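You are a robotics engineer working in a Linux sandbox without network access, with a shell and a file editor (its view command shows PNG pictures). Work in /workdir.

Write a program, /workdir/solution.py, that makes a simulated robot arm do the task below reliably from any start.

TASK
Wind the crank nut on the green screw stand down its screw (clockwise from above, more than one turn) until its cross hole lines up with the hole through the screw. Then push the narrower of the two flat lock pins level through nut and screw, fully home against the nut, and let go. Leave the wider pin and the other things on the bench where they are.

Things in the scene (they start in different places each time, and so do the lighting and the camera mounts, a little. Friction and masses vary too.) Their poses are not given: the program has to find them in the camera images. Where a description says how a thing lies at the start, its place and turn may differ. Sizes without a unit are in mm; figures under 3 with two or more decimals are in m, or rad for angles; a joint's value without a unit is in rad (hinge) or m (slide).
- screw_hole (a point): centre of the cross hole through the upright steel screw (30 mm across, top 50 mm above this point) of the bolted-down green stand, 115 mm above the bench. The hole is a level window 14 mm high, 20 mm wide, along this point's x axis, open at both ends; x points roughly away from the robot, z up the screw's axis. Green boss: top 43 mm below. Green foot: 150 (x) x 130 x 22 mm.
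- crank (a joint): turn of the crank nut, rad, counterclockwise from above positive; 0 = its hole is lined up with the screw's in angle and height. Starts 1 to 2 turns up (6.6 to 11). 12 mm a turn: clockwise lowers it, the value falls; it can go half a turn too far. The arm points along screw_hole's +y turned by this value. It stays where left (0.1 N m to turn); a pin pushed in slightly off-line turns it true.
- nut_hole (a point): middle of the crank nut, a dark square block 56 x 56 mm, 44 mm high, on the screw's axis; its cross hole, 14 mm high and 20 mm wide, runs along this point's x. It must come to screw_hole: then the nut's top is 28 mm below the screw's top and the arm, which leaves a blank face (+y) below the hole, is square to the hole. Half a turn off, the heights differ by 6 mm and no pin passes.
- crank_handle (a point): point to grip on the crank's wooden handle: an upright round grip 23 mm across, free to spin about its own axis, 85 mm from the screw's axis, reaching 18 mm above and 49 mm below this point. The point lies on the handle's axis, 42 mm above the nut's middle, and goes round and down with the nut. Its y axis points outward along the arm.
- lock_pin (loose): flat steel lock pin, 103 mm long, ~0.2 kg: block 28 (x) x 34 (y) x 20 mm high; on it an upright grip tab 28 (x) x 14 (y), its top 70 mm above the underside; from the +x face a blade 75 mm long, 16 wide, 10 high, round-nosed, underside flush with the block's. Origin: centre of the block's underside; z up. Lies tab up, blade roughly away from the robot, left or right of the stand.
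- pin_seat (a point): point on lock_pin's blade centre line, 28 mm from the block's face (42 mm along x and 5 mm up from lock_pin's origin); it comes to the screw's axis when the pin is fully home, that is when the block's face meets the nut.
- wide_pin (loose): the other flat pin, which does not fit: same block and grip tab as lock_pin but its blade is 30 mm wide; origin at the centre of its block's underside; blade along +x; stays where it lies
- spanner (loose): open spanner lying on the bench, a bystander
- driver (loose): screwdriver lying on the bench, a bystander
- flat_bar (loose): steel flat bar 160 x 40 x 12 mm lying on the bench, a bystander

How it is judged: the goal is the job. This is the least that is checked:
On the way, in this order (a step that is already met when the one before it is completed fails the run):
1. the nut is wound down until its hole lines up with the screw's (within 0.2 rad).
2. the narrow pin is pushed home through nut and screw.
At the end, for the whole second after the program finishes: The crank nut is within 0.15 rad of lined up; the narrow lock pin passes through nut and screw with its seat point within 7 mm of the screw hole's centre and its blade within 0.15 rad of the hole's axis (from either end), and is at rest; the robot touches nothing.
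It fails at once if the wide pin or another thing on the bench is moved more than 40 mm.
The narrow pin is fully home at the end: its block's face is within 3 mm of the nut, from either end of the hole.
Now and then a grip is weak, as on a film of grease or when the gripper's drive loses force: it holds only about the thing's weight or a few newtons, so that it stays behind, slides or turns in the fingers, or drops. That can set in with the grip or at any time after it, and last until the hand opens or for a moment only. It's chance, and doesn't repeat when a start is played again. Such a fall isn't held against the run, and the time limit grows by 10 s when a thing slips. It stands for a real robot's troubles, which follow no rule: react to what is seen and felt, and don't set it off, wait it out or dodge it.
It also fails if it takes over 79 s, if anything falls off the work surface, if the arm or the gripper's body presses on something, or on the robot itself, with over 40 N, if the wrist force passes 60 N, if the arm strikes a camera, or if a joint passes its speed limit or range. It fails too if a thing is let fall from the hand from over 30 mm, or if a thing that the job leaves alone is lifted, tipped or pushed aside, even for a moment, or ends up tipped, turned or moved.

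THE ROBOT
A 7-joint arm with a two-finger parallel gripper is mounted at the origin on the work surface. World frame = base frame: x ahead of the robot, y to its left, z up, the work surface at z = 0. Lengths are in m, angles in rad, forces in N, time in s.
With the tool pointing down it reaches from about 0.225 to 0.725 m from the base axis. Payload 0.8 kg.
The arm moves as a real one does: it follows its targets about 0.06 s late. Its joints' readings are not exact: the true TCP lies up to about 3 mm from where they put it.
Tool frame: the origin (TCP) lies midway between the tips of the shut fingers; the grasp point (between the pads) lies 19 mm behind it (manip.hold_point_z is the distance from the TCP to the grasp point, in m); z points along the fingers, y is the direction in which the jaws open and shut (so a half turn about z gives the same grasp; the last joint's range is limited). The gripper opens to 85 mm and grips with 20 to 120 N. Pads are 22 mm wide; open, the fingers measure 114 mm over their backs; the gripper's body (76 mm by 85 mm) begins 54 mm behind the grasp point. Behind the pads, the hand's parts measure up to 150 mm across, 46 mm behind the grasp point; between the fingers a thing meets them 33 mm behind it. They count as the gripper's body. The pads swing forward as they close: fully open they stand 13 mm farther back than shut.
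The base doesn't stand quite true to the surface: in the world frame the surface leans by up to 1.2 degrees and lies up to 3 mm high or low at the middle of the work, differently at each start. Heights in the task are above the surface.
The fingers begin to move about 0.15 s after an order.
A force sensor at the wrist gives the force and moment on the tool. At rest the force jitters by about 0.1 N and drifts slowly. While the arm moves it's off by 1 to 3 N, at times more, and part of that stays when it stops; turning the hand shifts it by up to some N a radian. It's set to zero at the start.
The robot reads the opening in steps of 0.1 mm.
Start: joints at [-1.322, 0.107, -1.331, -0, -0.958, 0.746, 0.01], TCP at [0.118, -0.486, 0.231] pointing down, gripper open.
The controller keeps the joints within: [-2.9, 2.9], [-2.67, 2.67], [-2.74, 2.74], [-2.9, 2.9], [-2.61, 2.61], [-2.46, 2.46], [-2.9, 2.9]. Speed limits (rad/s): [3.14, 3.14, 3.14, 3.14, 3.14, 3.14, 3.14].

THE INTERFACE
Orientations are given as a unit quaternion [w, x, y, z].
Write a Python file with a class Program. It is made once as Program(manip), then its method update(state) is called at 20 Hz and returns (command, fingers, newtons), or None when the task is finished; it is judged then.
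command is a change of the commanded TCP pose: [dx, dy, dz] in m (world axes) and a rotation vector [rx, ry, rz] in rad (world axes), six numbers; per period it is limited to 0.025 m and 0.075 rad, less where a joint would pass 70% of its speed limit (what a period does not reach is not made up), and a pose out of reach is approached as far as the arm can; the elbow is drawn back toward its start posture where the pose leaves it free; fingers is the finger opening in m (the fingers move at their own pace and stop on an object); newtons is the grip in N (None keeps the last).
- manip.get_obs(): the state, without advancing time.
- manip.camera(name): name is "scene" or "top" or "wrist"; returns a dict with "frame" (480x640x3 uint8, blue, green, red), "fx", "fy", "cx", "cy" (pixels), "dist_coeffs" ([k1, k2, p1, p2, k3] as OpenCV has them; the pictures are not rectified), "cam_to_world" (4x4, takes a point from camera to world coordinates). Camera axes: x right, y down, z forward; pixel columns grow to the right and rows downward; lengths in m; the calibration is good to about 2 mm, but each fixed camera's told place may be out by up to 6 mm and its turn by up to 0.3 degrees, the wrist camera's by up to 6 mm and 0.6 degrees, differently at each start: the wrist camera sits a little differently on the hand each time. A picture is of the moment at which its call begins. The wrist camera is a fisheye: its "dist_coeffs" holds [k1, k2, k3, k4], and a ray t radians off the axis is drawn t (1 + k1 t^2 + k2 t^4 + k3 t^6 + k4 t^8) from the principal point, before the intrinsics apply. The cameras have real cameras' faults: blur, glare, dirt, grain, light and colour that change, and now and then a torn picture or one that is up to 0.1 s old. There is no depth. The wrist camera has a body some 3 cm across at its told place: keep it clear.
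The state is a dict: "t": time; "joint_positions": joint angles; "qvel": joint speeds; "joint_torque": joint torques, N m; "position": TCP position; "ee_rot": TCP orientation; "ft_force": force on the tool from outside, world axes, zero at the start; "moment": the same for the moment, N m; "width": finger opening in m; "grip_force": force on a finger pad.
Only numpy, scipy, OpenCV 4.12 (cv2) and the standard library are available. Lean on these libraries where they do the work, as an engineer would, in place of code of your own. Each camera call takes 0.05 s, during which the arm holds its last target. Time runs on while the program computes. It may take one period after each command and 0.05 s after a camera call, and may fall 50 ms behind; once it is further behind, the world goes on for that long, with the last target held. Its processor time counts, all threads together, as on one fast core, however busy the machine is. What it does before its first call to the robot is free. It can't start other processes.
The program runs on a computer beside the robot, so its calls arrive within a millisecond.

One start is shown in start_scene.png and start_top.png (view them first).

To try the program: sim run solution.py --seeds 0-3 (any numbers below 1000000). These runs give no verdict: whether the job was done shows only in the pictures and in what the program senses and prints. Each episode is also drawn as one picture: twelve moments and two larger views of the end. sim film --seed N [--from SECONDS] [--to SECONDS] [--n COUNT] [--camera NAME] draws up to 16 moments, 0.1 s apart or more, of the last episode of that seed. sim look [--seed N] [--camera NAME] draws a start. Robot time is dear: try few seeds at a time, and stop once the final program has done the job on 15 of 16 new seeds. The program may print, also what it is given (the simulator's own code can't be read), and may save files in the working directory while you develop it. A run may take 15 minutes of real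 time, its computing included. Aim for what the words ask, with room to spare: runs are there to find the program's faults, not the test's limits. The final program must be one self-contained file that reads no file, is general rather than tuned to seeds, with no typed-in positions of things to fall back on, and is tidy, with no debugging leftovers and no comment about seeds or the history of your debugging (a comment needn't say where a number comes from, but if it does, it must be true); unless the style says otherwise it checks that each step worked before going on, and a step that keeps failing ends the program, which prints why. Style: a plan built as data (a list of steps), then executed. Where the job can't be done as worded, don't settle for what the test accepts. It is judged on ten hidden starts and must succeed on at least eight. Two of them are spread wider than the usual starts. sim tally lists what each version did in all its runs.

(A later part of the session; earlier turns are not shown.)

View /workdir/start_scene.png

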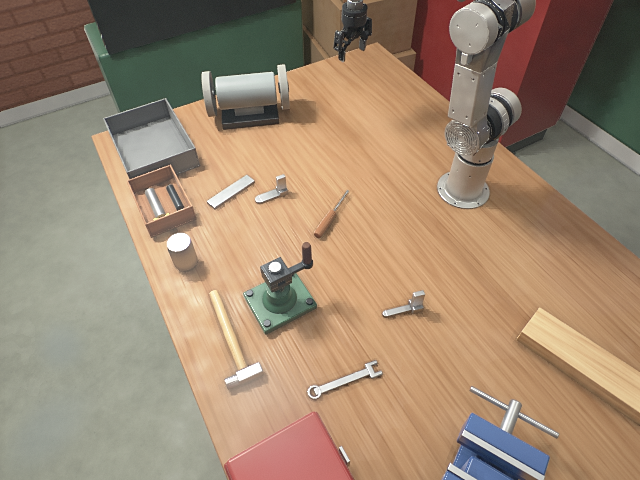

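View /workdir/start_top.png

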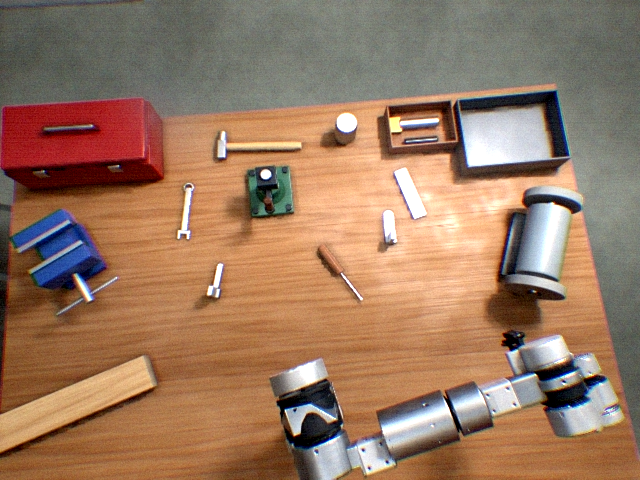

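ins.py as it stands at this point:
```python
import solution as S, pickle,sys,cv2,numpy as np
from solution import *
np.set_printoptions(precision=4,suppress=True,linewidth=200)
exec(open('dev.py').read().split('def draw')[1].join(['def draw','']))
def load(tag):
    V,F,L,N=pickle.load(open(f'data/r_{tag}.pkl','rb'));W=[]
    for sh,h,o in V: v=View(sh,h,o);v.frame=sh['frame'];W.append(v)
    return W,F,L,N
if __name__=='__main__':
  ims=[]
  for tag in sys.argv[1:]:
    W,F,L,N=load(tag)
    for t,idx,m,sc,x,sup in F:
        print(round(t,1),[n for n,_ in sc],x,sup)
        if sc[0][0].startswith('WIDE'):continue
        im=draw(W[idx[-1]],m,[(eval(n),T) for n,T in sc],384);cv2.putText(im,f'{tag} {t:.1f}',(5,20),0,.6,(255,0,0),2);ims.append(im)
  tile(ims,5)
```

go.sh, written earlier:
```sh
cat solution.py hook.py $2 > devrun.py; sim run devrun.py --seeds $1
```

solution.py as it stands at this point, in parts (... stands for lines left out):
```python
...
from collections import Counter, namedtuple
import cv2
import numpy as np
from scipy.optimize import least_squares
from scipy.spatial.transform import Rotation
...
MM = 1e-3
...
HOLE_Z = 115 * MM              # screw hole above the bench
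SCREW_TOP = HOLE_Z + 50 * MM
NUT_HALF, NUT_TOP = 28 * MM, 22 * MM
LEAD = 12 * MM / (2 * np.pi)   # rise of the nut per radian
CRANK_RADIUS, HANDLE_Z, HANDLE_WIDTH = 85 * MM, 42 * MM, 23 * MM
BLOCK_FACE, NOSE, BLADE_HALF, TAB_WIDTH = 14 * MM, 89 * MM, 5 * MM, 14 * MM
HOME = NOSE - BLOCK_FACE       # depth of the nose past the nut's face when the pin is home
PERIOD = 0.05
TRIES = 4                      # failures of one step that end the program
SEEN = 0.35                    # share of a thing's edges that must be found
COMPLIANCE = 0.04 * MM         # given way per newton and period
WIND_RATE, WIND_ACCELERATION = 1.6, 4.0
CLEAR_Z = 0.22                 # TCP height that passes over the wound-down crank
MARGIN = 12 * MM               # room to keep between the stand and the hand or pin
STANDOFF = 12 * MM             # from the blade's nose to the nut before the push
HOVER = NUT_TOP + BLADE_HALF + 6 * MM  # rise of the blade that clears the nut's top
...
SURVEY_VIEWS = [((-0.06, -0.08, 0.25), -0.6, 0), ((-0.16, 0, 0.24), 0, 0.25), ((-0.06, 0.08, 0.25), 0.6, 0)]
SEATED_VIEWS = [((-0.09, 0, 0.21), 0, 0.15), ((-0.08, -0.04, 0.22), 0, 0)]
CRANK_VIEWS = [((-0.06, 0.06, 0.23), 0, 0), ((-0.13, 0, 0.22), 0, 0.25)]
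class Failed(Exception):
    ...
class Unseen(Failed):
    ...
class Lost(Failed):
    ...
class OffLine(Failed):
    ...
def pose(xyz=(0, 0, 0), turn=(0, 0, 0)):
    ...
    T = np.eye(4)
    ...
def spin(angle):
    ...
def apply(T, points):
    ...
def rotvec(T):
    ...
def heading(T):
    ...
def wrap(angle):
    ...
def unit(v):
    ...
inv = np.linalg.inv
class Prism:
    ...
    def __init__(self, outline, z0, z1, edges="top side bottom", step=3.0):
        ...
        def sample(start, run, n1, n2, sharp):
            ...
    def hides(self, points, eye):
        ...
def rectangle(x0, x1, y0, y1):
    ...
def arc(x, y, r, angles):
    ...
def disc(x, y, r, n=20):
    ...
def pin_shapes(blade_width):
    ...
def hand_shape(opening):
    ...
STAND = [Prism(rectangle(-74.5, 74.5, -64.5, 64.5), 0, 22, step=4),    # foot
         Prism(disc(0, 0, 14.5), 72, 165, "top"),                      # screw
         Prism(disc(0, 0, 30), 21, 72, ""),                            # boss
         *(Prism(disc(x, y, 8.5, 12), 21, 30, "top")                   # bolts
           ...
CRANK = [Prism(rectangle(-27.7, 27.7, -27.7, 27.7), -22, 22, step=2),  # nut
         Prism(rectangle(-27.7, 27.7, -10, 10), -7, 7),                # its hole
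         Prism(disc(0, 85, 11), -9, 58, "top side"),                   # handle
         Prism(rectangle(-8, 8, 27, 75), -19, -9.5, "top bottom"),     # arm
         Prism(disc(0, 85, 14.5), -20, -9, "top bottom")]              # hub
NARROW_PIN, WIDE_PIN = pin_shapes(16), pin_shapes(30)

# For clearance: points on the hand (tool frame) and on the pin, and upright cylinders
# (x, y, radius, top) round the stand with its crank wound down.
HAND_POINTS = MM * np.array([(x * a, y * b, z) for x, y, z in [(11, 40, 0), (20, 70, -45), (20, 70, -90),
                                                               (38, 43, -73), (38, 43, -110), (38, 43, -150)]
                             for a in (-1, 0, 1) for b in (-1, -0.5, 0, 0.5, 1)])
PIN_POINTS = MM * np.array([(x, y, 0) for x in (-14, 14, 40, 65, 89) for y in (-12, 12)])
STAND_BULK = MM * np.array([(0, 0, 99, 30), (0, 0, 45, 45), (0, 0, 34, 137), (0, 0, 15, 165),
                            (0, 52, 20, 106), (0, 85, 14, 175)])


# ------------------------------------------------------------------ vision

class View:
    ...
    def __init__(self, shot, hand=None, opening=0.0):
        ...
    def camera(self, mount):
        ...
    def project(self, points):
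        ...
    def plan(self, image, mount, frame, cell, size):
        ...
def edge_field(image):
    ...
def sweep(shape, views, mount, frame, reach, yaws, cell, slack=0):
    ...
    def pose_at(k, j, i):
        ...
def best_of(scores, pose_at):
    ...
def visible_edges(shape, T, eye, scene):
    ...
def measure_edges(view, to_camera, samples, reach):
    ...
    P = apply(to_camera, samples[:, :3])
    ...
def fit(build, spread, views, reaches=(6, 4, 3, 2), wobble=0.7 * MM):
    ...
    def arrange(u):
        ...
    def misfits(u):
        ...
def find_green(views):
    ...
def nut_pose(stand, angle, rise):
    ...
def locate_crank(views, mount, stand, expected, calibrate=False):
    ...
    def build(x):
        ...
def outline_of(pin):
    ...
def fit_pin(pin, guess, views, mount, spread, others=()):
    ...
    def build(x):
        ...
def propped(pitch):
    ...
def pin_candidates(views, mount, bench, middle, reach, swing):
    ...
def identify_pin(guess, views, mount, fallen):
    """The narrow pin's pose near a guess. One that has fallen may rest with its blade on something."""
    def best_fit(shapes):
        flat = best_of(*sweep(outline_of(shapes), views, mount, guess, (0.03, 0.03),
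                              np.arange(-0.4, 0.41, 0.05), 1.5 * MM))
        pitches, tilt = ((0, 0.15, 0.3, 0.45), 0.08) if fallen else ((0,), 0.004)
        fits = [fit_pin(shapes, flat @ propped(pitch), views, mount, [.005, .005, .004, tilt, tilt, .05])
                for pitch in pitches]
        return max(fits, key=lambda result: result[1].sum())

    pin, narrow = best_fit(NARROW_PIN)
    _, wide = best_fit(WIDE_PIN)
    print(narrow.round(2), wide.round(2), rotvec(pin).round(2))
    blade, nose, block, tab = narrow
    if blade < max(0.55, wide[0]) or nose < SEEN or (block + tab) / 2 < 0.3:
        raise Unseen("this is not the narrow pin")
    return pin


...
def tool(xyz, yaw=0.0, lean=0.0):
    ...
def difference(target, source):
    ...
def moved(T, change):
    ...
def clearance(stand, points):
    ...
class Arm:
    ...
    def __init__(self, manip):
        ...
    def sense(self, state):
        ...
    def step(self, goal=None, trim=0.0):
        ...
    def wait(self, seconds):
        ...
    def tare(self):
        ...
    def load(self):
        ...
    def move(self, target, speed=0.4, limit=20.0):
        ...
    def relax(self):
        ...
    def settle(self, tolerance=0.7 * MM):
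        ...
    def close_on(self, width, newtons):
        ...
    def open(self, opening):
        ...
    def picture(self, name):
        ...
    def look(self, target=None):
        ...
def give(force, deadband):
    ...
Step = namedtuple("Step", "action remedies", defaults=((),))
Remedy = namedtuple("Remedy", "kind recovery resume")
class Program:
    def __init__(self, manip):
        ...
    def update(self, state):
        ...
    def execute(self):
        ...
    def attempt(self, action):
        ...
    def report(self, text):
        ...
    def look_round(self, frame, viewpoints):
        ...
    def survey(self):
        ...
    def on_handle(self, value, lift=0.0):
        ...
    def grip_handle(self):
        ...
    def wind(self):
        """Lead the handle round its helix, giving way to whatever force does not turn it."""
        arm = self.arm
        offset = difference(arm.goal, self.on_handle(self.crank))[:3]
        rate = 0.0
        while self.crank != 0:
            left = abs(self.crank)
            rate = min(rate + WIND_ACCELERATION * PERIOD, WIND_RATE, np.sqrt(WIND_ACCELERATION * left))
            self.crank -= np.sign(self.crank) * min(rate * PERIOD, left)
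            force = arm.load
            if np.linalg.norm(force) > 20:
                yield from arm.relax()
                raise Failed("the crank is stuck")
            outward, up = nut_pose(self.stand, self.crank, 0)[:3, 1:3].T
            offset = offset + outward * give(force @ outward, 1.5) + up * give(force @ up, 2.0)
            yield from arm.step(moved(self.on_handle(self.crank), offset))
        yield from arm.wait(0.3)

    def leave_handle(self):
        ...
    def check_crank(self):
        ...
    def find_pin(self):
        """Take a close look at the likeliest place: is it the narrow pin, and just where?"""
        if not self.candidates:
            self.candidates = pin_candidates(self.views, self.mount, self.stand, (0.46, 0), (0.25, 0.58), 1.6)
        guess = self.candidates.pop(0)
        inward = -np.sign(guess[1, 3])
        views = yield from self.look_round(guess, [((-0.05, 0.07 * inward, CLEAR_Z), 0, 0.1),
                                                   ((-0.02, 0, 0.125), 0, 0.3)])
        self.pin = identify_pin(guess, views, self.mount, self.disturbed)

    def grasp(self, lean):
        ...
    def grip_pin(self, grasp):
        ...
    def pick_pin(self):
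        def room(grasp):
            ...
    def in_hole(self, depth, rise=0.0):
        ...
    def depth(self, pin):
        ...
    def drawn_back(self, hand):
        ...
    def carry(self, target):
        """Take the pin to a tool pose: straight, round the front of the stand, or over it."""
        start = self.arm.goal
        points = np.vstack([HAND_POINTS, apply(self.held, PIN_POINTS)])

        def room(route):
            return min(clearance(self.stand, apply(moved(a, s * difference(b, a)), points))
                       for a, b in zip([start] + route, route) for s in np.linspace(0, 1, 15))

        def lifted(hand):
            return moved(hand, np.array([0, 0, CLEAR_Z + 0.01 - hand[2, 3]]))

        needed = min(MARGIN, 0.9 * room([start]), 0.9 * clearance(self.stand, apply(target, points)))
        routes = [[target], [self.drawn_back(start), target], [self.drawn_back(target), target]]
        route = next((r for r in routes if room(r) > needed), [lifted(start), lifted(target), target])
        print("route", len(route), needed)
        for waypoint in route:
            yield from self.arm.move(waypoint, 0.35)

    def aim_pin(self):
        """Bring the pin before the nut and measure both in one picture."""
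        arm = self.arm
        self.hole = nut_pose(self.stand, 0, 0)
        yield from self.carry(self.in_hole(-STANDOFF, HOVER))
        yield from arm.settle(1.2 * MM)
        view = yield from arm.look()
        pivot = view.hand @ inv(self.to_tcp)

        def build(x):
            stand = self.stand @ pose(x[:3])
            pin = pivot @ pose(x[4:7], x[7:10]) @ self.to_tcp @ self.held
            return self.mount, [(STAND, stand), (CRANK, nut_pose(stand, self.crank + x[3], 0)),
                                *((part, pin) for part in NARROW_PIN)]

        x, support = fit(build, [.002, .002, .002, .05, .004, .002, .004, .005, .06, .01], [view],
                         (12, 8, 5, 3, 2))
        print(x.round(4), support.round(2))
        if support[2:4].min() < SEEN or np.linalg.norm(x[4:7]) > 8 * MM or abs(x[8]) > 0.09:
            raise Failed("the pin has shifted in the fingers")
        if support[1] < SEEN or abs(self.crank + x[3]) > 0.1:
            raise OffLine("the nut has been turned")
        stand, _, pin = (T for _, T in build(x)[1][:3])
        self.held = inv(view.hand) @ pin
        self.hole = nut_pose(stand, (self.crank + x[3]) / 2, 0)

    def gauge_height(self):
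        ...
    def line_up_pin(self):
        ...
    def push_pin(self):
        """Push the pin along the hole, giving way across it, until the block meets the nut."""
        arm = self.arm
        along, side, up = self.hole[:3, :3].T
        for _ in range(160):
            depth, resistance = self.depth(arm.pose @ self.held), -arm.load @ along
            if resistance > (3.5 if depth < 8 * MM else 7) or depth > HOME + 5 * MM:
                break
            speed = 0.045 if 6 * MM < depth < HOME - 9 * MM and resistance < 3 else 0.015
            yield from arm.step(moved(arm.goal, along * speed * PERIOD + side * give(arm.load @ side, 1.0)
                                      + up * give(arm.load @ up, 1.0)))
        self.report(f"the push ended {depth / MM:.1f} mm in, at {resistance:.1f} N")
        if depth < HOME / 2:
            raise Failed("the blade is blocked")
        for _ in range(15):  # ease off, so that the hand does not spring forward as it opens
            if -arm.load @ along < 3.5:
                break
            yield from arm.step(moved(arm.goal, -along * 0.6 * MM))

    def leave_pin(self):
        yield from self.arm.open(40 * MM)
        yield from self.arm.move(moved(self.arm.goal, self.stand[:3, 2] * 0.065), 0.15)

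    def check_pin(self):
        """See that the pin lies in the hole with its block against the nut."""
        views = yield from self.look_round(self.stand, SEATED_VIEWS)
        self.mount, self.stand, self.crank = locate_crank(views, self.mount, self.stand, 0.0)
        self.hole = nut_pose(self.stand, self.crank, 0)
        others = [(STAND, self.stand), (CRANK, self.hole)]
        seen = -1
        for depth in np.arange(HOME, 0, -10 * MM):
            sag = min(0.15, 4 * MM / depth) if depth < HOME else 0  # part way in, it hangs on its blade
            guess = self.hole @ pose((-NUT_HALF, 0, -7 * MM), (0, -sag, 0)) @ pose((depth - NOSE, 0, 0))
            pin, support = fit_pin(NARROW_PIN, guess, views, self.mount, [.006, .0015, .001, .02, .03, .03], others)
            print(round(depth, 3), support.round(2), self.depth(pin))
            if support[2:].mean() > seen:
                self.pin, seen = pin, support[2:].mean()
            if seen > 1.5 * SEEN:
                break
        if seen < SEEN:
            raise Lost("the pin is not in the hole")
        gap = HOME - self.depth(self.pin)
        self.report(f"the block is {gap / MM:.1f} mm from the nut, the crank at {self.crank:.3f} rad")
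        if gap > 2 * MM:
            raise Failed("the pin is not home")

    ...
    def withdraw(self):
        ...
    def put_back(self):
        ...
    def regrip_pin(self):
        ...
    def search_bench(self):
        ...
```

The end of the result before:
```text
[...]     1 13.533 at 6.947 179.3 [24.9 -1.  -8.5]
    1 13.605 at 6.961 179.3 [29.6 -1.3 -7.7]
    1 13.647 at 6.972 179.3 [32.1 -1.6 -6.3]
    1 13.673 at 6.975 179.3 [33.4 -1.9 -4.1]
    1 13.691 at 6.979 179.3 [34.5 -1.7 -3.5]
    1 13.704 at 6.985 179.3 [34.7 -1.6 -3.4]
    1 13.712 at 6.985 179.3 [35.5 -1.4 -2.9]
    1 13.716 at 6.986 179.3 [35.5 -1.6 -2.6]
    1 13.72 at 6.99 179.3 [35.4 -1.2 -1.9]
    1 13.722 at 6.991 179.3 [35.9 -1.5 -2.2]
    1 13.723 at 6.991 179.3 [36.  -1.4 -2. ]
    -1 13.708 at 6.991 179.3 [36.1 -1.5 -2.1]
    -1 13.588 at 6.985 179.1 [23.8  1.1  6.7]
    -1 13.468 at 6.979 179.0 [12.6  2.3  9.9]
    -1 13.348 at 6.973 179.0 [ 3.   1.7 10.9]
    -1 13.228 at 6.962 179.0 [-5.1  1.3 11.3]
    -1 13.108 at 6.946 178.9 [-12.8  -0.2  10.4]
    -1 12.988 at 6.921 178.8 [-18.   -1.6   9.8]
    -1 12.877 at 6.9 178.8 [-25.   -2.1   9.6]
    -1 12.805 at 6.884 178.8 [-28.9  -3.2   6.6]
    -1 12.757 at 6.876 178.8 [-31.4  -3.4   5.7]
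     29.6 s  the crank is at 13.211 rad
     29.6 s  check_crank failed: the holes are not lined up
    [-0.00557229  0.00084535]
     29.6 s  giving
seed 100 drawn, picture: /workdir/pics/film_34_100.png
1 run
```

```bash
cd /workdir; python3 - <<'E'
s=open('solution.py').read()
def rep(a,b):
    global s
    assert s.count(a)>=1,a
    s=s.replace(a,b)
def between(a,b,new):
    global s
    i=s.index(a);j=s.index(b,i) if b else len(s)
    s=s[:i]+new+s[j:]
between('        pitches, tilt = ','    pin, narrow =','''        fits = [fit_pin(shapes, flat, views, mount, [.005, .005, .004, .004, .004, .05])]
        for pitch in (0.15, 0.3, 0.45) if fallen else ():
            pin, support = fit_pin(shapes, flat @ propped(pitch), views, mount, [.005, .005, .004, .08, .08, .05])
            if pin[:3, 2] @ flat[:3, 2] < np.cos(0.08):  # otherwise it is the flat pose again
                fits.append((pin, support))
        return max(fits, key=lambda result: result[1].sum())

''')
rep('''        stand, _, pin = (T''','''        # The pin has not turned, so the pitch it was picked up with is better than one picture's.
        x, _ = fit(build, [.002, .002, .002, .03, .002, .002, .002, .005, .003, .01], [view])
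        stand, _, pin = (T''')
between('''        inward = -np.sign''','        self.pin = identify','''        aside = ((-0.05, -0.07 * np.sign(guess[1, 3]), CLEAR_Z), 0, 0.1)
        close = ((-0.02, 0, 0.125), 0, 0.3)
        if clearance(self.stand, apply(guess @ tool(*close), HAND_POINTS)) < MARGIN:
            close = ((-0.02, 0, 0.2), 0, 0.3)
        views = yield from self.look_round(guess, [aside, close])
''')
between('        for _ in range(160):','    def leave_pin','''
        def advance(distance):
            across = side * give(arm.load @ side, 1.0) + up * give(arm.load @ up, 1.0)
            yield from arm.step(moved(arm.goal, along * distance + 2 * across))

        for _ in range(200):
            depth, resistance = self.depth(arm.pose @ self.held), -arm.load @ along
            if resistance > (3.5 if depth < 8 * MM else 7) or depth > HOME + 5 * MM:
                break
            free = 6 * MM < depth < HOME - 9 * MM and np.linalg.norm(arm.load) < 3
            yield from advance((0.045 if free else 0.015) * PERIOD)
        if depth < HOME / 2:
            raise Failed(f"the blade is blocked {depth / MM:.0f} mm in")
        self.report(f"the push ended {depth / MM:.1f} mm in, at {resistance:.1f} N")
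        for _ in range(25):  # ease off, so that nothing springs as the fingers open
            if np.linalg.norm(arm.load) < 3:
                break
            yield from advance(-0.5 * MM if -arm.load @ along > 3 else 0)

''')
between('        seen = -1','        if seen < SEEN','''        seen = -1
        for depth in np.r_[HOME, np.arange(HOME - 3 * MM, 20 * MM, -7 * MM)]:
            sag = 4 * MM / min(depth, 2 * NUT_HALF) if depth < HOME else 0  # short of home it hangs on its blade
            guess = self.hole @ pose((-NUT_HALF, 0, -7 * MM), (0, -sag, 0)) @ pose((depth - NOSE, 0, 0))
            pin, (blade, _, block, tab) = fit_pin(NARROW_PIN, guess, views, self.mount,
                                                  [.005, .0015, .001, .02, .04, .03], others)
            print(round(depth, 3), round(blade, 2), round(block, 2), round(tab, 2), self.depth(pin))
            if (blade + block + tab) / 3 > seen:
                self.pin, seen = pin, (blade + block + tab) / 3
''')
rep('''np.linalg.norm(force) > 20:''','''np.linalg.norm(force) > 18:''')
rep('''raise Failed("the crank is stuck")''','''raise Failed("the crank is jammed: it does not turn under 18 N")''')
open('solution.py','w').write(s)
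E
mk(){ (cat inj.py; echo "FAULTS=$1") > injx.py; sh go.sh $2 injx.py | grep -v 'drawn\| run$' ; }
mk "[('line_up_pin done',1.7,3,.0145)]" 102; mk "[('pick_pin done',0.8,.5,.0145)]" 12-13
```

```text
seed 102: ran (51.93 s, 4.67 s of it while the program computed)
  peaks (forces smoothed over 0.04 s; joint_speed as a share of its limit): {'wrist_N': 8.88, 'joint_speed': 0.46}
  printed:
      5.2 s  the crank is 9.61 rad up
    tag 6977
      5.2 s  survey done
      9.8 s  grip_handle done
     16.6 s  wind done
     17.6 s  leave_handle done
     19.6 s  the crank is at -0.001 rad
     19.6 s  check_crank done
    [0.82 0.7  0.52 0.56] [0.18 0.07 0.53 0.53] [ 0.01 -0.    1.01]
     24.0 s  find_pin done
     27.9 s  pick_pin done
    route 1 0.006985103432077812
    [-0.0002  0.0001  0.0011  0.0057  0.0039 -0.0013 -0.0027  0.0003 -0.0442
      0.0021] [0.65 0.56 0.61 0.6  0.09 0.43]
     30.4 s  aim_pin done
    tap -0.9739336242987201
     32.4 s  gauge_height done
     34.1 s  line_up_pin done
    INJECT 35.83 [ 0.456 -0.082  0.134]
     37.2 s  the push ended 80.1 mm in, at 0.2 N
     37.2 s  push_pin done
     38.3 s  leave_pin done
    0.075 0.03 0.2 0.24 0.0772485824206327
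    0.072 0.05 0.16 0.21 0.07298938108181995
    0.065 0.38 0.24 0.17 0.06149629487287919
    0.058 0.57 0.43 0.19 0.05261414967800143
    0.051 0.6 0.49 0.49 0.05024803466598714
    0.044 0.52 0.41 0.56 0.04857833033200362
    0.037 0.41 0.32 0.16 0.03912547648558155
    0.03 0.37 0.14 0.3 0.02565509984056454
    0.023 0.37 0.17 0.32 0.02351204102768609
     40.0 s  the block is 24.8 mm from the nut, the crank at -0.003 rad
     40.0 s  check_pin failed: the pin is not home
     44.7 s  regrip_pin done
     45.7 s  the push ended 73.8 mm in, at 7.9 N
     46.3 s  push_pin done
     47.3 s  leave_pin done
    0.075 0.63 0.46 0.55 0.0745132409846503
    0.072 0.59 0.49 0.29 0.07437050655774256
    0.065 0.15 0.24 0.17 0.06306271909760836
    0.058 0.25 0.19 0.06 0.056513858796744226
    0.051 0.31 0.15 0.21 0.04742528804984965
    0.044 0.26 0.09 0.05 0.04404949283886525
    0.037 0.22 0.15 0.04 0.03629396407867415
    0.03 0.2 0.1 0.02 0.03066071600865707
    0.023 0.18 0.07 0.02 0.023430000537356558
     49.0 s  the block is 0.5 mm from the nut, the crank at -0.005 rad
     49.0 s  check_pin done
seed 12: ran (42.43 s, 3.68 s of it while the program computed)
  peaks (forces smoothed over 0.04 s; joint_speed as a share of its limit): {'wrist_N': 7.55, 'joint_speed': 0.5}
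  printed:
      5.8 s  the crank is 8.80 rad up
    tag 2977
      5.8 s  survey done
      9.7 s  grip_handle done
     16.0 s  wind done
     17.0 s  leave_handle done
     19.0 s  the crank is at -0.005 rad
     19.0 s  check_crank done
    [0.79 0.73 0.49 0.64] [0.25 0.36 0.49 0.65] [-0.01 -0.01  0.09]
     22.3 s  find_pin done
     26.1 s  pick_pin done
    route 3 0.006985103432077912
    INJECT 26.98 [0.386 0.258 0.23 ]
     27.7 s  aim_pin failed: it slipped out of the fingers
     28.6 s  search_bench done
    [0.52 0.38 0.3  0.45] [0.31 0.08 0.36 0.44] [-0.01 -0.01 -0.01]
     30.8 s  find_pin failed: this is not the narrow pin
    [0.75 0.06 0.09 0.34] [0.29 0.63 0.19 0.21] [ 0.07 -0.09 -0.05]
     34.1 s  find_pin failed: this is not the narrow pin
    [0.43 0.55 0.12 0.08] [0.57 0.46 0.32 0.06] [ 0.05 -0.13  0.03]
     37.2 s  find_pin failed: this is not the narrow pin
    [0.69 0.05 0.62 0.35] [0.29 0.04 0.37 0.37] [-0.01 -0.01 -0.04]
     40.5 s  find_pin failed: this is not the narrow pin
     40.5 s  giving up: find_pin keeps failing: this is not the narrow pin
seed 13: ran (47.23 s, 3.52 s of it while the program computed)
  peaks (forces smoothed over 0.04 s; joint_speed as a share of its limit): {'wrist_N': 7.36, 'joint_speed': 0.7}
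  printed:
      5.7 s  the crank is 6.94 rad up
    tag 8689
      5.7 s  survey done
      9.8 s  grip_handle done
     14.9 s  wind done
     15.9 s  leave_handle done
     18.0 s  the crank is at 0.001 rad
     18.0 s  check_crank done
    [0.9  0.72 0.52 0.64] [0.24 0.45 0.55 0.66] [0.   0.01 0.53]
     21.3 s  find_pin done
     26.0 s  pick_pin done
    route 3 0.006985103432077912
    INJECT 26.88 [ 0.544 -0.24   0.231]
     27.6 s  aim_pin failed: it slipped out of the fingers
     28.4 s  search_bench done
    [0.64 0.25 0.32 0.4 ] [0.33 0.16 0.33 0.42] [0.   0.01 0.61]
     31.2 s  find_pin failed: this is not the narrow pin
    [0.34 0.5  0.36 0.2 ] [0.33 0.17 0.35 0.27] [0.   0.01 0.52]
     34.5 s  find_pin failed: this is not the narrow pin
    [0.49 0.11 0.17 0.18] [0.42 0.16 0.35 0.25] [-0.01  0.01 -1.78]
     39.6 s  find_pin failed: this is not the narrow pin
    [0.44 0.21 0.2  0.2 ] [0.4  0.02 0.3  0.14] [ 0.11 -0.14  1.36]
     45.2 s  find_pin failed: this is not the narrow pin
     45.2 s  giving up: find_pin keeps failing: this is not the narrow pin
```

```bash
cd /workdir; python3 - <<'E'
s=open('solution.py').read()
def rep(a,b):
    global s
    assert s.count(a)>=1,a
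    s=s.replace(a,b)
def between(a,b,new):
    global s
    i=s.index(a);j=s.index(b,i) if b else len(s)
    s=s[:i]+new+s[j:]
rep('''and upright cylinders
# (x, y, radius, top) round''','''and upright boxes
# (x, y, half length, half width, top) round''')
between('STAND_BULK =','\n\n\n# ---','''STAND_BULK = MM * np.array([(0, 0, 75, 65, 30), (0, 0, 30, 30, 72), (0, 0, 28, 28, 137),
                            (0, 0, 15, 15, 165), (0, 64, 14, 36, 106), (0, 85, 12, 12, 175)])''')
between('    beside = ','\n\n\nclass Arm','''    beside = (np.abs(p[..., :2] - STAND_BULK[:, :2]) - STAND_BULK[:, 2:4]).max(2)
    return np.maximum(beside, p[..., 2] - STAND_BULK[:, 4]).min()''')
rep("min(MARGIN, 0.9 * room([start]), 0.9 * clearance(self.stand, apply(target, points)))","0.7 * min(MARGIN, *(clearance(self.stand, apply(end, points)) for end in (start, target)))")
open('solution.py','w').write(s)
E
python3 - <<'E'
from ins import *
import glob
ims=[]
for tag in ('2977','8689'):
    W,F,L,N=load(tag); ims+=[cv2.resize((255*(v.frame[40:400,140:500]/255.)**.6).astype('uint8'),(640,640),interpolation=cv2.INTER_CUBIC) for v in (W[10],W[12],W[13])]
tile(ims,3)
class A: pass
for tag in '6256 7535 9585 3806 8021 0926 9941 0400 2977 8689 6898 6977 3928 3512'.split():
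    W,F,L,N=load(tag)
    m=A();m.hold_point_z=.0187;P=Program(m);P.stand=F[1][3][0][1];pin=F[2][3][0][1];g=P.grasp(.3);P.held=inv(g);P.hole=nut_pose(P.stand,0,0)
    P.arm.goal=moved(pin@g,np.array([0,0,.055]));P.arm.move=lambda *a:iter(())
    print(tag,(inv(P.stand)@pin)[:2,3],round(heading(inv(P.stand)@pin),2),round(clearance(P.stand,apply(pin@g,HAND_POINTS)),3),end=' ');list(P.carry(P.in_hole(-STANDOFF,HOVER)))
E
```

View /workdir/a.png

```text
6256 [-0.1921 -0.0491] -0.42 0.08 route 1 0.008399999999999908
7535 [-0.3657  0.2527] 0.96 0.228 route 1 0.008399999999999946
9585 [-0.0603 -0.405 ] 0.47 0.273 route 2 0.0084
3806 [-0.0371 -0.2173] 0.02 0.082 route 2 0.008399999999999946
8021 [-0.1491 -0.3713] -0.93 0.219 route 1 0.008399999999999946
0926 [0.0111 0.3901] -0.89 0.239 route 2 0.0084
9941 [-0.1035  0.2428] -0.39 0.096 route 2 0.0084
0400 [-0.0771  0.3256] 0.07 0.153 route 2 0.008399999999999868
2977 [-0.1101  0.179 ] -0.05 0.048 route 2 0.008399999999999868
8689 [-0.048  -0.1973] 0.73 0.074 route 2 0.008399999999999946
6898 [ 0.0121 -0.1862] -0.18 0.047 route 2 0.0084
6977 [-0.1127  0.4507] 1.18 0.263 route 1 0.008399999999999868
3928 [ 0.0625 -0.4428] 0.45 0.311 route 2 0.008399999999999986
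3512 [-0.0916  0.1467] 0.53 0.034 route 2 0.008399999999999946
```

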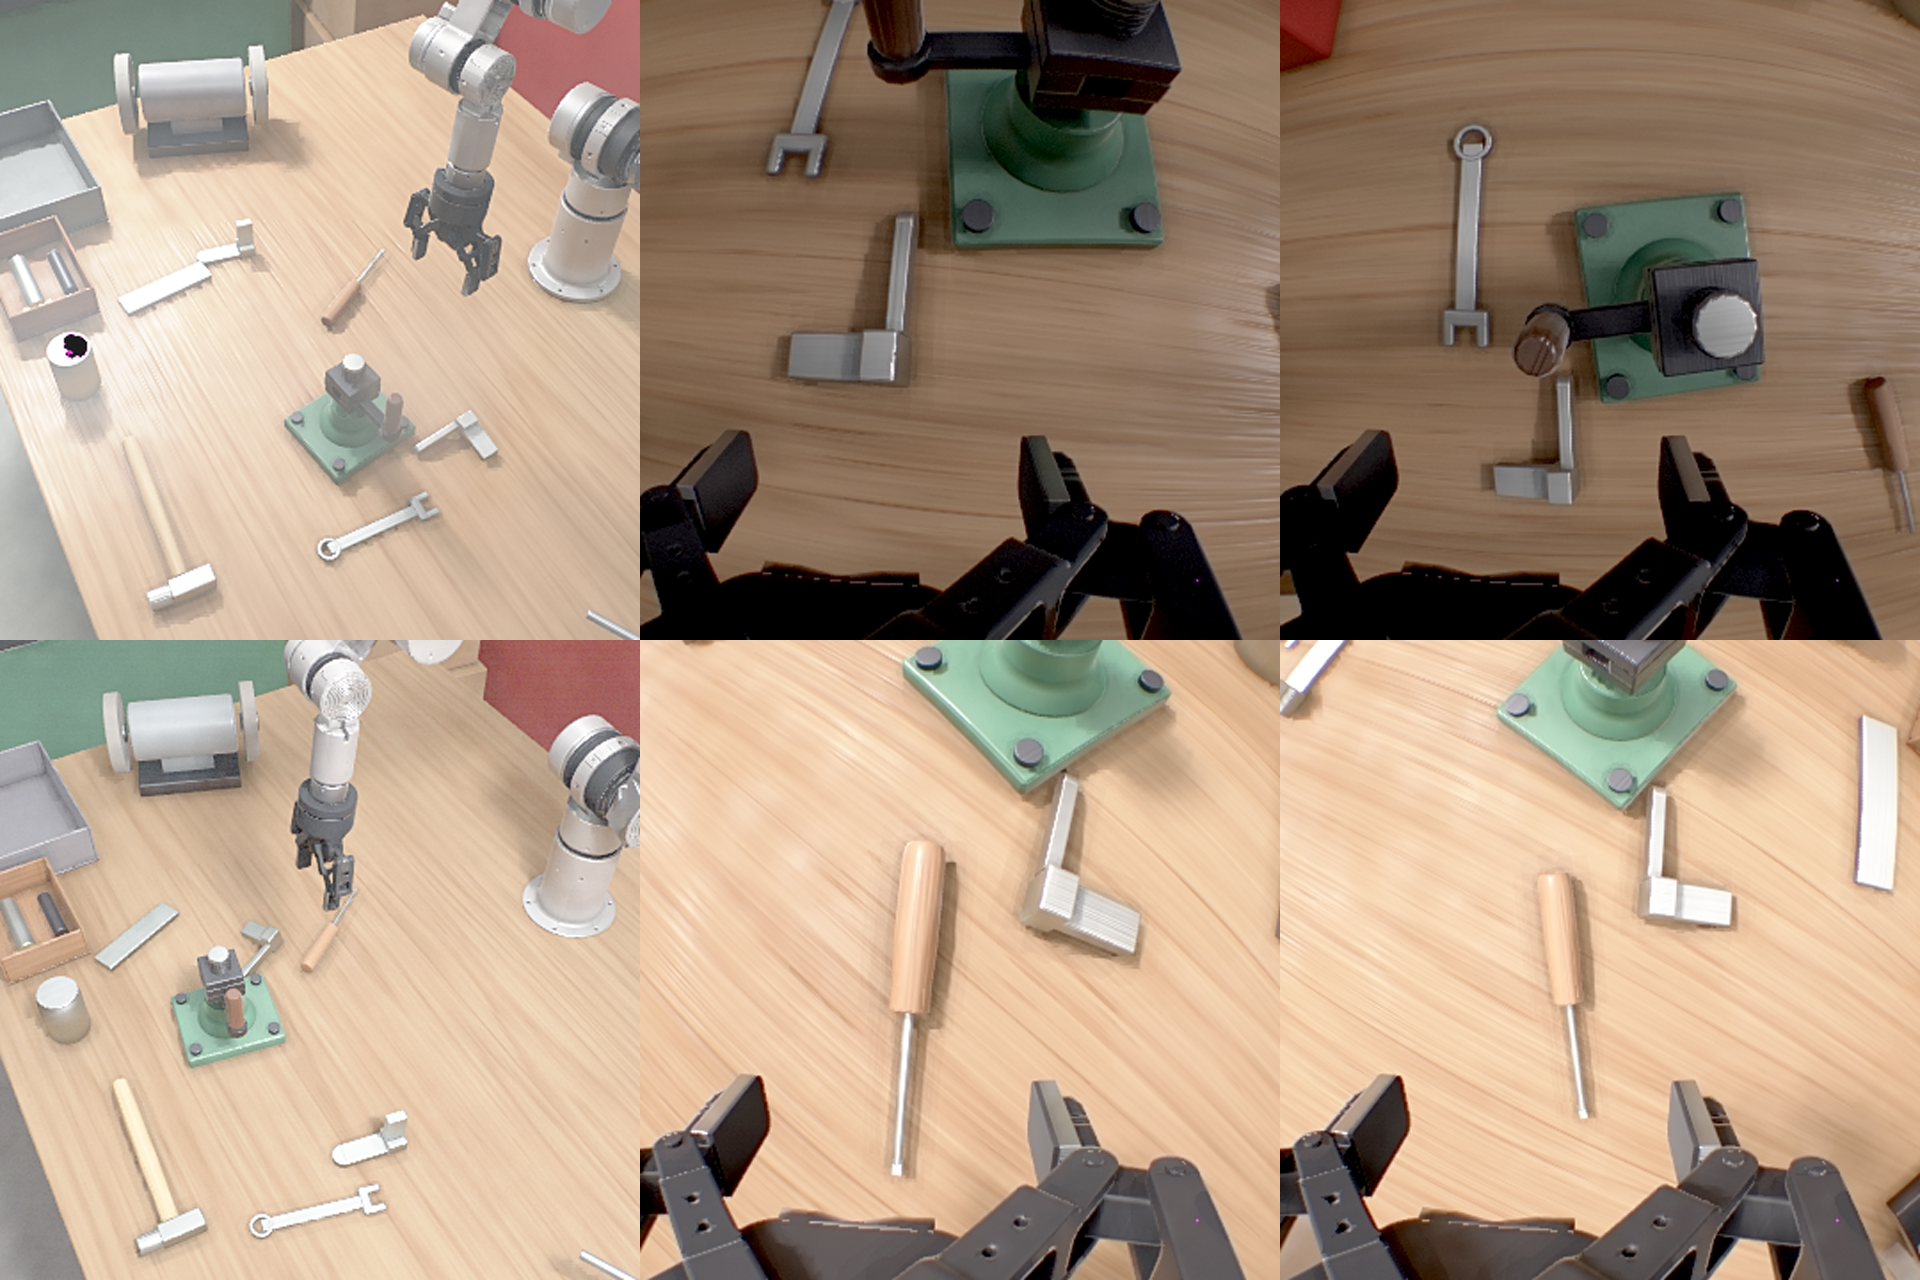

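```bash
cd /workdir; sed -i '/^ *print(\(narrow\|x.round\|"tap"\|"route"\|round(depth\)/d' solution.py; grep -n 'print' solution.py; awk 'length>110{print FILENAME": "FNR}' solution.py; cat solution.py | sed -n '1,140p;300,460p'
mk(){ (cat inj.py; echo "FAULTS=$1") > injx.py; sh go.sh $2 injx.py | grep -v 'drawn\| run$' ; }
mk "[('grip_handle done',2.5,1,.04),('pick_pin done',0.9,.5,.0145)]" 12-13;  mk "[('pick_pin done',0.3,.09,.0142)]" 15
```

```text
664:        print(f"{self.arm.state['t']:5.1f} s  {text}")
solution.py: 432
solution.py: 893
"""Wind the crank nut down to its screw's cross hole, then lock it with the narrow pin."""
from collections import Counter, namedtuple

import cv2
import numpy as np
from scipy.optimize import least_squares
from scipy.spatial.transform import Rotation

cv2.setNumThreads(1)
MM = 1e-3

# Sizes of the things, m.
HOLE_Z = 115 * MM              # screw hole above the bench
SCREW_TOP = HOLE_Z + 50 * MM
NUT_HALF, NUT_TOP = 28 * MM, 22 * MM
LEAD = 12 * MM / (2 * np.pi)   # rise of the nut per radian
CRANK_RADIUS, HANDLE_Z, HANDLE_WIDTH = 85 * MM, 42 * MM, 23 * MM
BLOCK_FACE, NOSE, BLADE_HALF, TAB_WIDTH = 14 * MM, 89 * MM, 5 * MM, 14 * MM
HOME = NOSE - BLOCK_FACE       # depth of the nose past the nut's face when the pin is home

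PERIOD = 0.05
TRIES = 4                      # failures of one step that end the program
SEEN = 0.35                    # share of a thing's edges that must be found
COMPLIANCE = 0.04 * MM         # given way per newton and period
WIND_RATE, WIND_ACCELERATION = 1.6, 4.0
CLEAR_Z = 0.22                 # TCP height that passes over the wound-down crank
MARGIN = 12 * MM               # room to keep between the stand and the hand or pin
STANDOFF = 12 * MM             # from the blade's nose to the nut before the push
HOVER = NUT_TOP + BLADE_HALF + 6 * MM  # rise of the blade that clears the nut's top

# Tool poses to look from, in the stand's frame: place, yaw, lean.
SURVEY_VIEWS = [((-0.06, -0.08, 0.25), -0.6, 0), ((-0.16, 0, 0.24), 0, 0.25), ((-0.06, 0.08, 0.25), 0.6, 0)]
SEATED_VIEWS = [((-0.09, 0, 0.21), 0, 0.15), ((-0.08, -0.04, 0.22), 0, 0)]
CRANK_VIEWS = [((-0.06, 0.06, 0.23), 0, 0), ((-0.13, 0, 0.22), 0, 0.25)]


class Failed(Exception):
    """A step did not do what it should."""


class Unseen(Failed):
    """The pictures do not show what they should."""


class Lost(Failed):
    """What was in the fingers is gone."""


class OffLine(Failed):
    """The nut's hole is not lined up with the screw's."""


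# ---------------------------------------------------------------- geometry

def pose(xyz=(0, 0, 0), turn=(0, 0, 0)):
    """4x4 transform from a place and a rotation vector."""
    T = np.eye(4)
    T[:3, :3] = cv2.Rodrigues(np.array(turn, float))[0]
    T[:3, 3] = xyz
    return T


def spin(angle):
    return pose(turn=(0, 0, angle))


def apply(T, points):
    return points @ T[:3, :3].T + T[:3, 3]


def rotvec(T):
    return Rotation.from_matrix(T[:3, :3]).as_rotvec()


def heading(T):
    return np.arctan2(T[1, 0], T[0, 0])


def wrap(angle):
    return (angle + np.pi) % (2 * np.pi) - np.pi


def unit(v):
    return v / (np.linalg.norm(v, axis=-1, keepdims=True) + 1e-12)


inv = np.linalg.inv


# ------------------------------------------------------------ shape models

class Prism:
    """Convex upright prism, given in mm, with points sampled along its edges."""

    def __init__(self, outline, z0, z1, edges="top side bottom", step=3.0):
        a = np.array(outline, float)
        along = np.roll(a, -1, 0) - a
        normals = np.c_[unit(along)[:, 1], -unit(along)[:, 0], np.zeros(len(a))]
        up = np.array([0, 0, 1.0])
        self.normals = np.vstack([normals, up, -up])
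        self.offsets = np.r_[(normals[:, :2] * a).sum(1), z1, -z0] * MM
        rows = []  # place, tangent, the two faces' normals, whether it is a sharp edge

        def sample(start, run, n1, n2, sharp):
            count = max(1, round(np.linalg.norm(run) / step))
            for s in (np.arange(count) + 0.5) / count:
                rows.append(np.r_[(start + s * run) * MM, unit(run), n1, n2, sharp])

        for i, n in enumerate(normals):
            if "top" in edges:
                sample(np.r_[a[i], z1], np.r_[along[i], 0], n, up, True)
            if "bottom" in edges:
                sample(np.r_[a[i], z0], np.r_[along[i], 0], n, -up, True)
            if "side" in edges:
                sample(np.r_[a[i], z0], up * (z1 - z0), n, normals[i - 1], n @ normals[i - 1] < 0.5)
        self.samples = np.array(rows).reshape(-1, 13)

    def hides(self, points, eye):
        """Which of the points cannot be seen from the eye because of this prism."""
        gap = self.offsets - 0.3 * MM - points @ self.normals.T
        rate = (eye - points) @ self.normals.T
        t = gap / np.where(rate == 0, 1e-12, rate)
        enter = np.where(rate < 0, t, 0).max(1)
        leave = np.where(rate >= 0, t, 1).min(1)
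        return enter < leave


def rectangle(x0, x1, y0, y1):
    return [(x0, y0), (x1, y0), (x1, y1), (x0, y1)]


def arc(x, y, r, angles):
    return [(x + r * np.cos(a), y + r * np.sin(a)) for a in angles]


def disc(x, y, r, n=20):
    return arc(x, y, r, np.arange(n) * 2 * np.pi / n)


def pin_shapes(blade_width):
    left, top, right = slope[n, k - 1], slope[n, k], slope[n, k + 1]
    found = offsets[k] + 0.25 * np.clip((right - left) / (2 * top - left - right + 1e-6), -1, 1)
    clear = peaks[n, k - 1] * top ** 2 / (top ** 2 + sideways[n, k] ** 2 + 0.6 ** 2)
    inside = (P[:, 2] > 0) & (np.abs(at - (320, 240)) < (312, 232)).all(1)
    return samples[inside, :3], (across / pixel)[inside], found[inside], clear[inside]


def fit(build, spread, views, reaches=(6, 4, 3, 2), wobble=0.7 * MM):
    """Fit a scene's edges to the views.

    build(x) gives the wrist camera's mount and a list of (shape, pose); x starts at zero and is
    expected to stay within `spread`. Each view may also be out of place by about `wobble`.
    Returns x and, per shape, the share of its edges that were found.
    """
    n = len(spread)
    scale = np.r_[spread, np.full(3 * len(views), wobble)]

    def arrange(u):
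        x = u * scale
        mount, scene = build(x[:n])
        return scene, [pose(x[n + 3 * i:n + 3 * i + 3]) @ v.camera(mount) for i, v in enumerate(views)]

    def misfits(u):
        scene, cameras = arrange(u)
        back = [inv(c) for c in cameras]
        return [(apply(back[v] @ scene[b][1], points) * gauge).sum(1) - found
                for v, b, points, gauge, found, _ in marks]

    u = np.zeros(len(scale))
    for reach in reaches:
        scene, cameras = arrange(u)
        marks = []
        for v, (view, camera) in enumerate(zip(views, cameras)):
            for b, (shape, T) in enumerate(scene):
                samples = visible_edges(shape, T, camera[:3, 3], scene + view.screen)
                if len(samples):
                    marks.append((v, b, *measure_edges(view, inv(camera) @ T, samples, reach)))
        if not marks:
            return u[:n], np.zeros(len(scene))
        clear = np.concatenate([m[5] for m in marks])
        for _ in range(2):
            weight = 0.5 * np.sqrt(clear / (1 + (np.concatenate(misfits(u)) / (0.3 * reach)) ** 2))
            u = least_squares(lambda w: np.r_[np.concatenate(misfits(w)) * weight, w], u,
                              method="lm", max_nfev=2).x
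    hits = clear * (np.abs(np.concatenate(misfits(u))) < 1)
    owner = np.concatenate([np.full(len(m[5]), m[1]) for m in marks])
    support = np.bincount(owner, hits, len(scene)) / (np.bincount(owner, minlength=len(scene)) + 10)
    return (u * scale)[:n], support


def find_green(views):
    """Rough place of the stand: the greenest patch of the foot's size on the bench."""
    cell, corner = 4 * MM, np.array([0.25, -0.4, 0.03])
    green = 0
    for view in views:
        plan = view.plan(view.image, None, pose(corner), cell, (130, 200))
        green = green + cv2.blur(np.clip(plan[..., 2] / plan[..., 0] + 0.02, 0, 0.08), (35, 35))
    j, i = np.unravel_index(green.argmax(), green.shape)
    return pose((corner[0] + i * cell, corner[1] + j * cell, 0))


def nut_pose(stand, angle, rise):
    return stand @ pose((0, 0, HOLE_Z + rise), (0, 0, angle))


def locate_crank(views, mount, stand, expected, calibrate=False):
    """Fit stand and crank; returns the mount, the stand's pose and the crank's value."""
    turns = np.arange(0, 2 * np.pi, 0.05)
    scores, _ = sweep(CRANK, views, mount, nut_pose(stand, 0, expected * LEAD),
                      (7 * MM, 7 * MM), turns, 2.2 * MM, 3 * MM)
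    angle = turns[scores.max((1, 2)).argmax()]
    guess = expected + wrap(angle - expected)

    def build(x):
        place = stand @ pose(x[:3], x[3:6])
        return (mount @ pose(x[8:11], x[11:14]),
                [(STAND, place), (CRANK, nut_pose(place, guess + x[6], guess * LEAD + x[7]))])

    if calibrate:
        spread = [.01, .01, .005, .012, .012, .05, .1, .01, .004, .004, .004, .007, .007, .007]
    else:
        spread = [.002, .002, .002, .003, .003, .005, .1, .01, .0005, .0005, .0005, .001, .001, .001]
    x, support = fit(build, spread, views, (8, 6, 4, 3, 2, 2))
    if support.min() < SEEN:
        raise Unseen("the stand and its crank cannot be made out")
    mount, scene = build(x)
    # The angle gives the value within a turn; the nut's height says which turn it is.
    value = guess + x[6] + 2 * np.pi * round((x[7] / LEAD - x[6]) / (2 * np.pi))
    return mount, scene[0][1], value


def outline_of(pin):
    blade, _, block, tab = pin
    return blade + block + tab


def fit_pin(pin, guess, views, mount, spread, others=()):
    """Fit a pin near a guess; returns its pose and the share of edges found on each part."""
    def build(x):
        place = guess @ pose(x[:3], x[3:])
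        return mount, [(part, place) for part in pin] + list(others)

    x, support = fit(build, spread, views)
    return guess @ pose(x[:3], x[3:]), support[:len(pin)]


def propped(pitch):
    """A pin's pose over its flat one when it rests on its block's heel, nose up by `pitch`."""
    return pose((-BLOCK_FACE, 0, 0), (0, -pitch, 0)) @ pose((BLOCK_FACE, 0, 0))


def pin_candidates(views, mount, bench, middle, reach, swing):
    """The places on the bench around `middle` that look most like the narrow pin, best first."""
    frame = bench @ spin(-heading(bench))
    frame = frame @ pose((*(middle - frame[:2, 3]), 0))
    scores, pose_at = sweep(outline_of(NARROW_PIN), views, mount, frame, reach,
                            np.arange(-swing, swing, 0.1), 3 * MM, 6 * MM)
    found = []
    for _ in range(TRIES):
        k, j, i = np.unravel_index(scores.argmax(), scores.shape)
        found.append(pose_at(k, j, i))
        scores[:, max(0, j - 15):j + 15, max(0, i - 15):i + 15] = 0
    return found


def identify_pin(guess, views, mount, fallen):
    """The narrow pin's pose near a guess. One that has fallen may rest with its blade on something."""
    def best_fit(shapes):
        flat = best_of(*sweep(outline_of(shapes), views, mount, guess, (0.03, 0.03),
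                              np.arange(-0.4, 0.41, 0.05), 1.5 * MM))
        fits = [fit_pin(shapes, flat, views, mount, [.005, .005, .004, .004, .004, .05])]
        for pitch in (0.15, 0.3, 0.45) if fallen else ():
            pin, support = fit_pin(shapes, flat @ propped(pitch), views, mount, [.005, .005, .004, .08, .08, .05])
            if pin[:3, 2] @ flat[:3, 2] < np.cos(0.08):  # otherwise it is the flat pose again
                fits.append((pin, support))
        return max(fits, key=lambda result: result[1].sum())

    pin, narrow = best_fit(NARROW_PIN)
    _, wide = best_fit(WIDE_PIN)
    blade, nose, block, tab = narrow
    if blade < max(0.55, wide[0]) or nose < SEEN or (block + tab) / 2 < 0.3:
        raise Unseen("this is not the narrow pin")
    return pin


# ------------------------------------------------------------------ motion

def tool(xyz, yaw=0.0, lean=0.0):
    """Tool pose pointing down, camera toward `yaw`, the wrist leaning away from it by `lean`."""
    return pose(xyz, (0, 0, yaw)) @ pose(turn=(0, -lean, 0)) @ pose(turn=(np.pi, 0, 0))


def difference(target, source):
    return np.r_[target[:3, 3] - source[:3, 3], rotvec(target @ inv(source))]


def moved(T, change):
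    result = pose(turn=np.r_[change, 0, 0, 0][3:6]) @ T
    result[:3, 3] = T[:3, 3] + change[:3]
    return result

seed 12: ran (56.48 s, 3.78 s of it while the program computed)
  peaks (forces smoothed over 0.04 s; joint_speed as a share of its limit): {'wrist_N': 7.95, 'joint_speed': 0.55}
  printed:
      5.8 s  the crank is 8.80 rad up
    tag 2977
      5.8 s  survey done
      9.6 s  grip_handle done
    INJECT 12.18 [0.59  0.142 0.149]
     12.4 s  wind failed: it slipped out of the fingers
     13.2 s  leave_handle done
     15.5 s  the crank is at 4.696 rad
     15.5 s  check_crank failed: the holes are not lined up
     19.1 s  grip_handle done
     22.8 s  wind done
     23.8 s  leave_handle done
     25.8 s  the crank is at 0.006 rad
     25.8 s  check_crank done
     29.1 s  find_pin done
     32.8 s  pick_pin done
    INJECT 33.79 [0.384 0.141 0.145]
     34.5 s  aim_pin failed: it slipped out of the fingers
     35.8 s  search_bench done
     38.1 s  find_pin done
     42.3 s  pick_pin done
     43.3 s  aim_pin done
     45.2 s  gauge_height done
     47.1 s  line_up_pin done
     50.1 s  the push ended 75.1 mm in, at 7.1 N
     50.9 s  push_pin done
     52.0 s  leave_pin done
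     53.7 s  the block is 0.5 mm from the nut, the crank at 0.005 rad
     53.7 s  check_pin done
seed 13: ran (56.54 s, 3.79 s of it while the program computed)
  peaks (forces smoothed over 0.04 s; joint_speed as a share of its limit): {'wrist_N': 8.12, 'joint_speed': 0.75}
  printed:
      5.7 s  the crank is 6.94 rad up
    tag 8689
      5.7 s  survey done
      9.8 s  grip_handle done
    INJECT 12.39 [ 0.62  -0.144  0.145]
     12.6 s  wind failed: it slipped out of the fingers
     13.4 s  leave_handle done
     15.7 s  the crank is at 2.943 rad
     15.7 s  check_crank failed: the holes are not lined up
     19.0 s  grip_handle done
     21.6 s  wind done
     22.6 s  leave_handle done
     24.7 s  the crank is at 0.002 rad
     24.7 s  check_crank done
     28.0 s  find_pin done
     32.7 s  pick_pin done
    INJECT 33.59 [ 0.476 -0.19   0.106]
     34.3 s  aim_pin failed: it slipped out of the fingers
     35.7 s  search_bench done
     37.8 s  find_pin done
     42.5 s  pick_pin done
     43.5 s  aim_pin done
     45.2 s  gauge_height done
     46.8 s  line_up_pin done
     49.8 s  the push ended 74.1 mm in, at 8.0 N
     50.9 s  push_pin done
     51.9 s  leave_pin done
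     53.7 s  the block is 0.9 mm from the nut, the crank at 0.000 rad
     53.7 s  check_pin done
seed 15: ran (47.29 s, 3.44 s of it while the program computed)
  peaks (forces smoothed over 0.04 s; joint_speed as a share of its limit): {'wrist_N': 8.55, 'joint_speed': 0.5}
  printed:
      5.3 s  the crank is 6.93 rad up
    tag 6898
      5.3 s  survey done
      9.4 s  grip_handle done
     14.5 s  wind done
     15.5 s  leave_handle done
     17.6 s  the crank is at 0.008 rad
     17.6 s  check_crank done
     20.9 s  find_pin done
     24.7 s  pick_pin done
    INJECT 25.05 [ 0.489 -0.212  0.084]
     25.4 s  aim_pin failed: it slipped out of the fingers
     27.0 s  search_bench done
     29.3 s  find_pin done
     33.5 s  pick_pin done
     34.8 s  aim_pin done
     36.3 s  gauge_height done
     38.0 s  line_up_pin done
     41.0 s  the push ended 74.6 mm in, at 7.4 N
     41.7 s  push_pin done
     42.8 s  leave_pin done
     44.5 s  the block is 1.0 mm from the nut, the crank at 0.012 rad
     44.5 s  check_pin done
```

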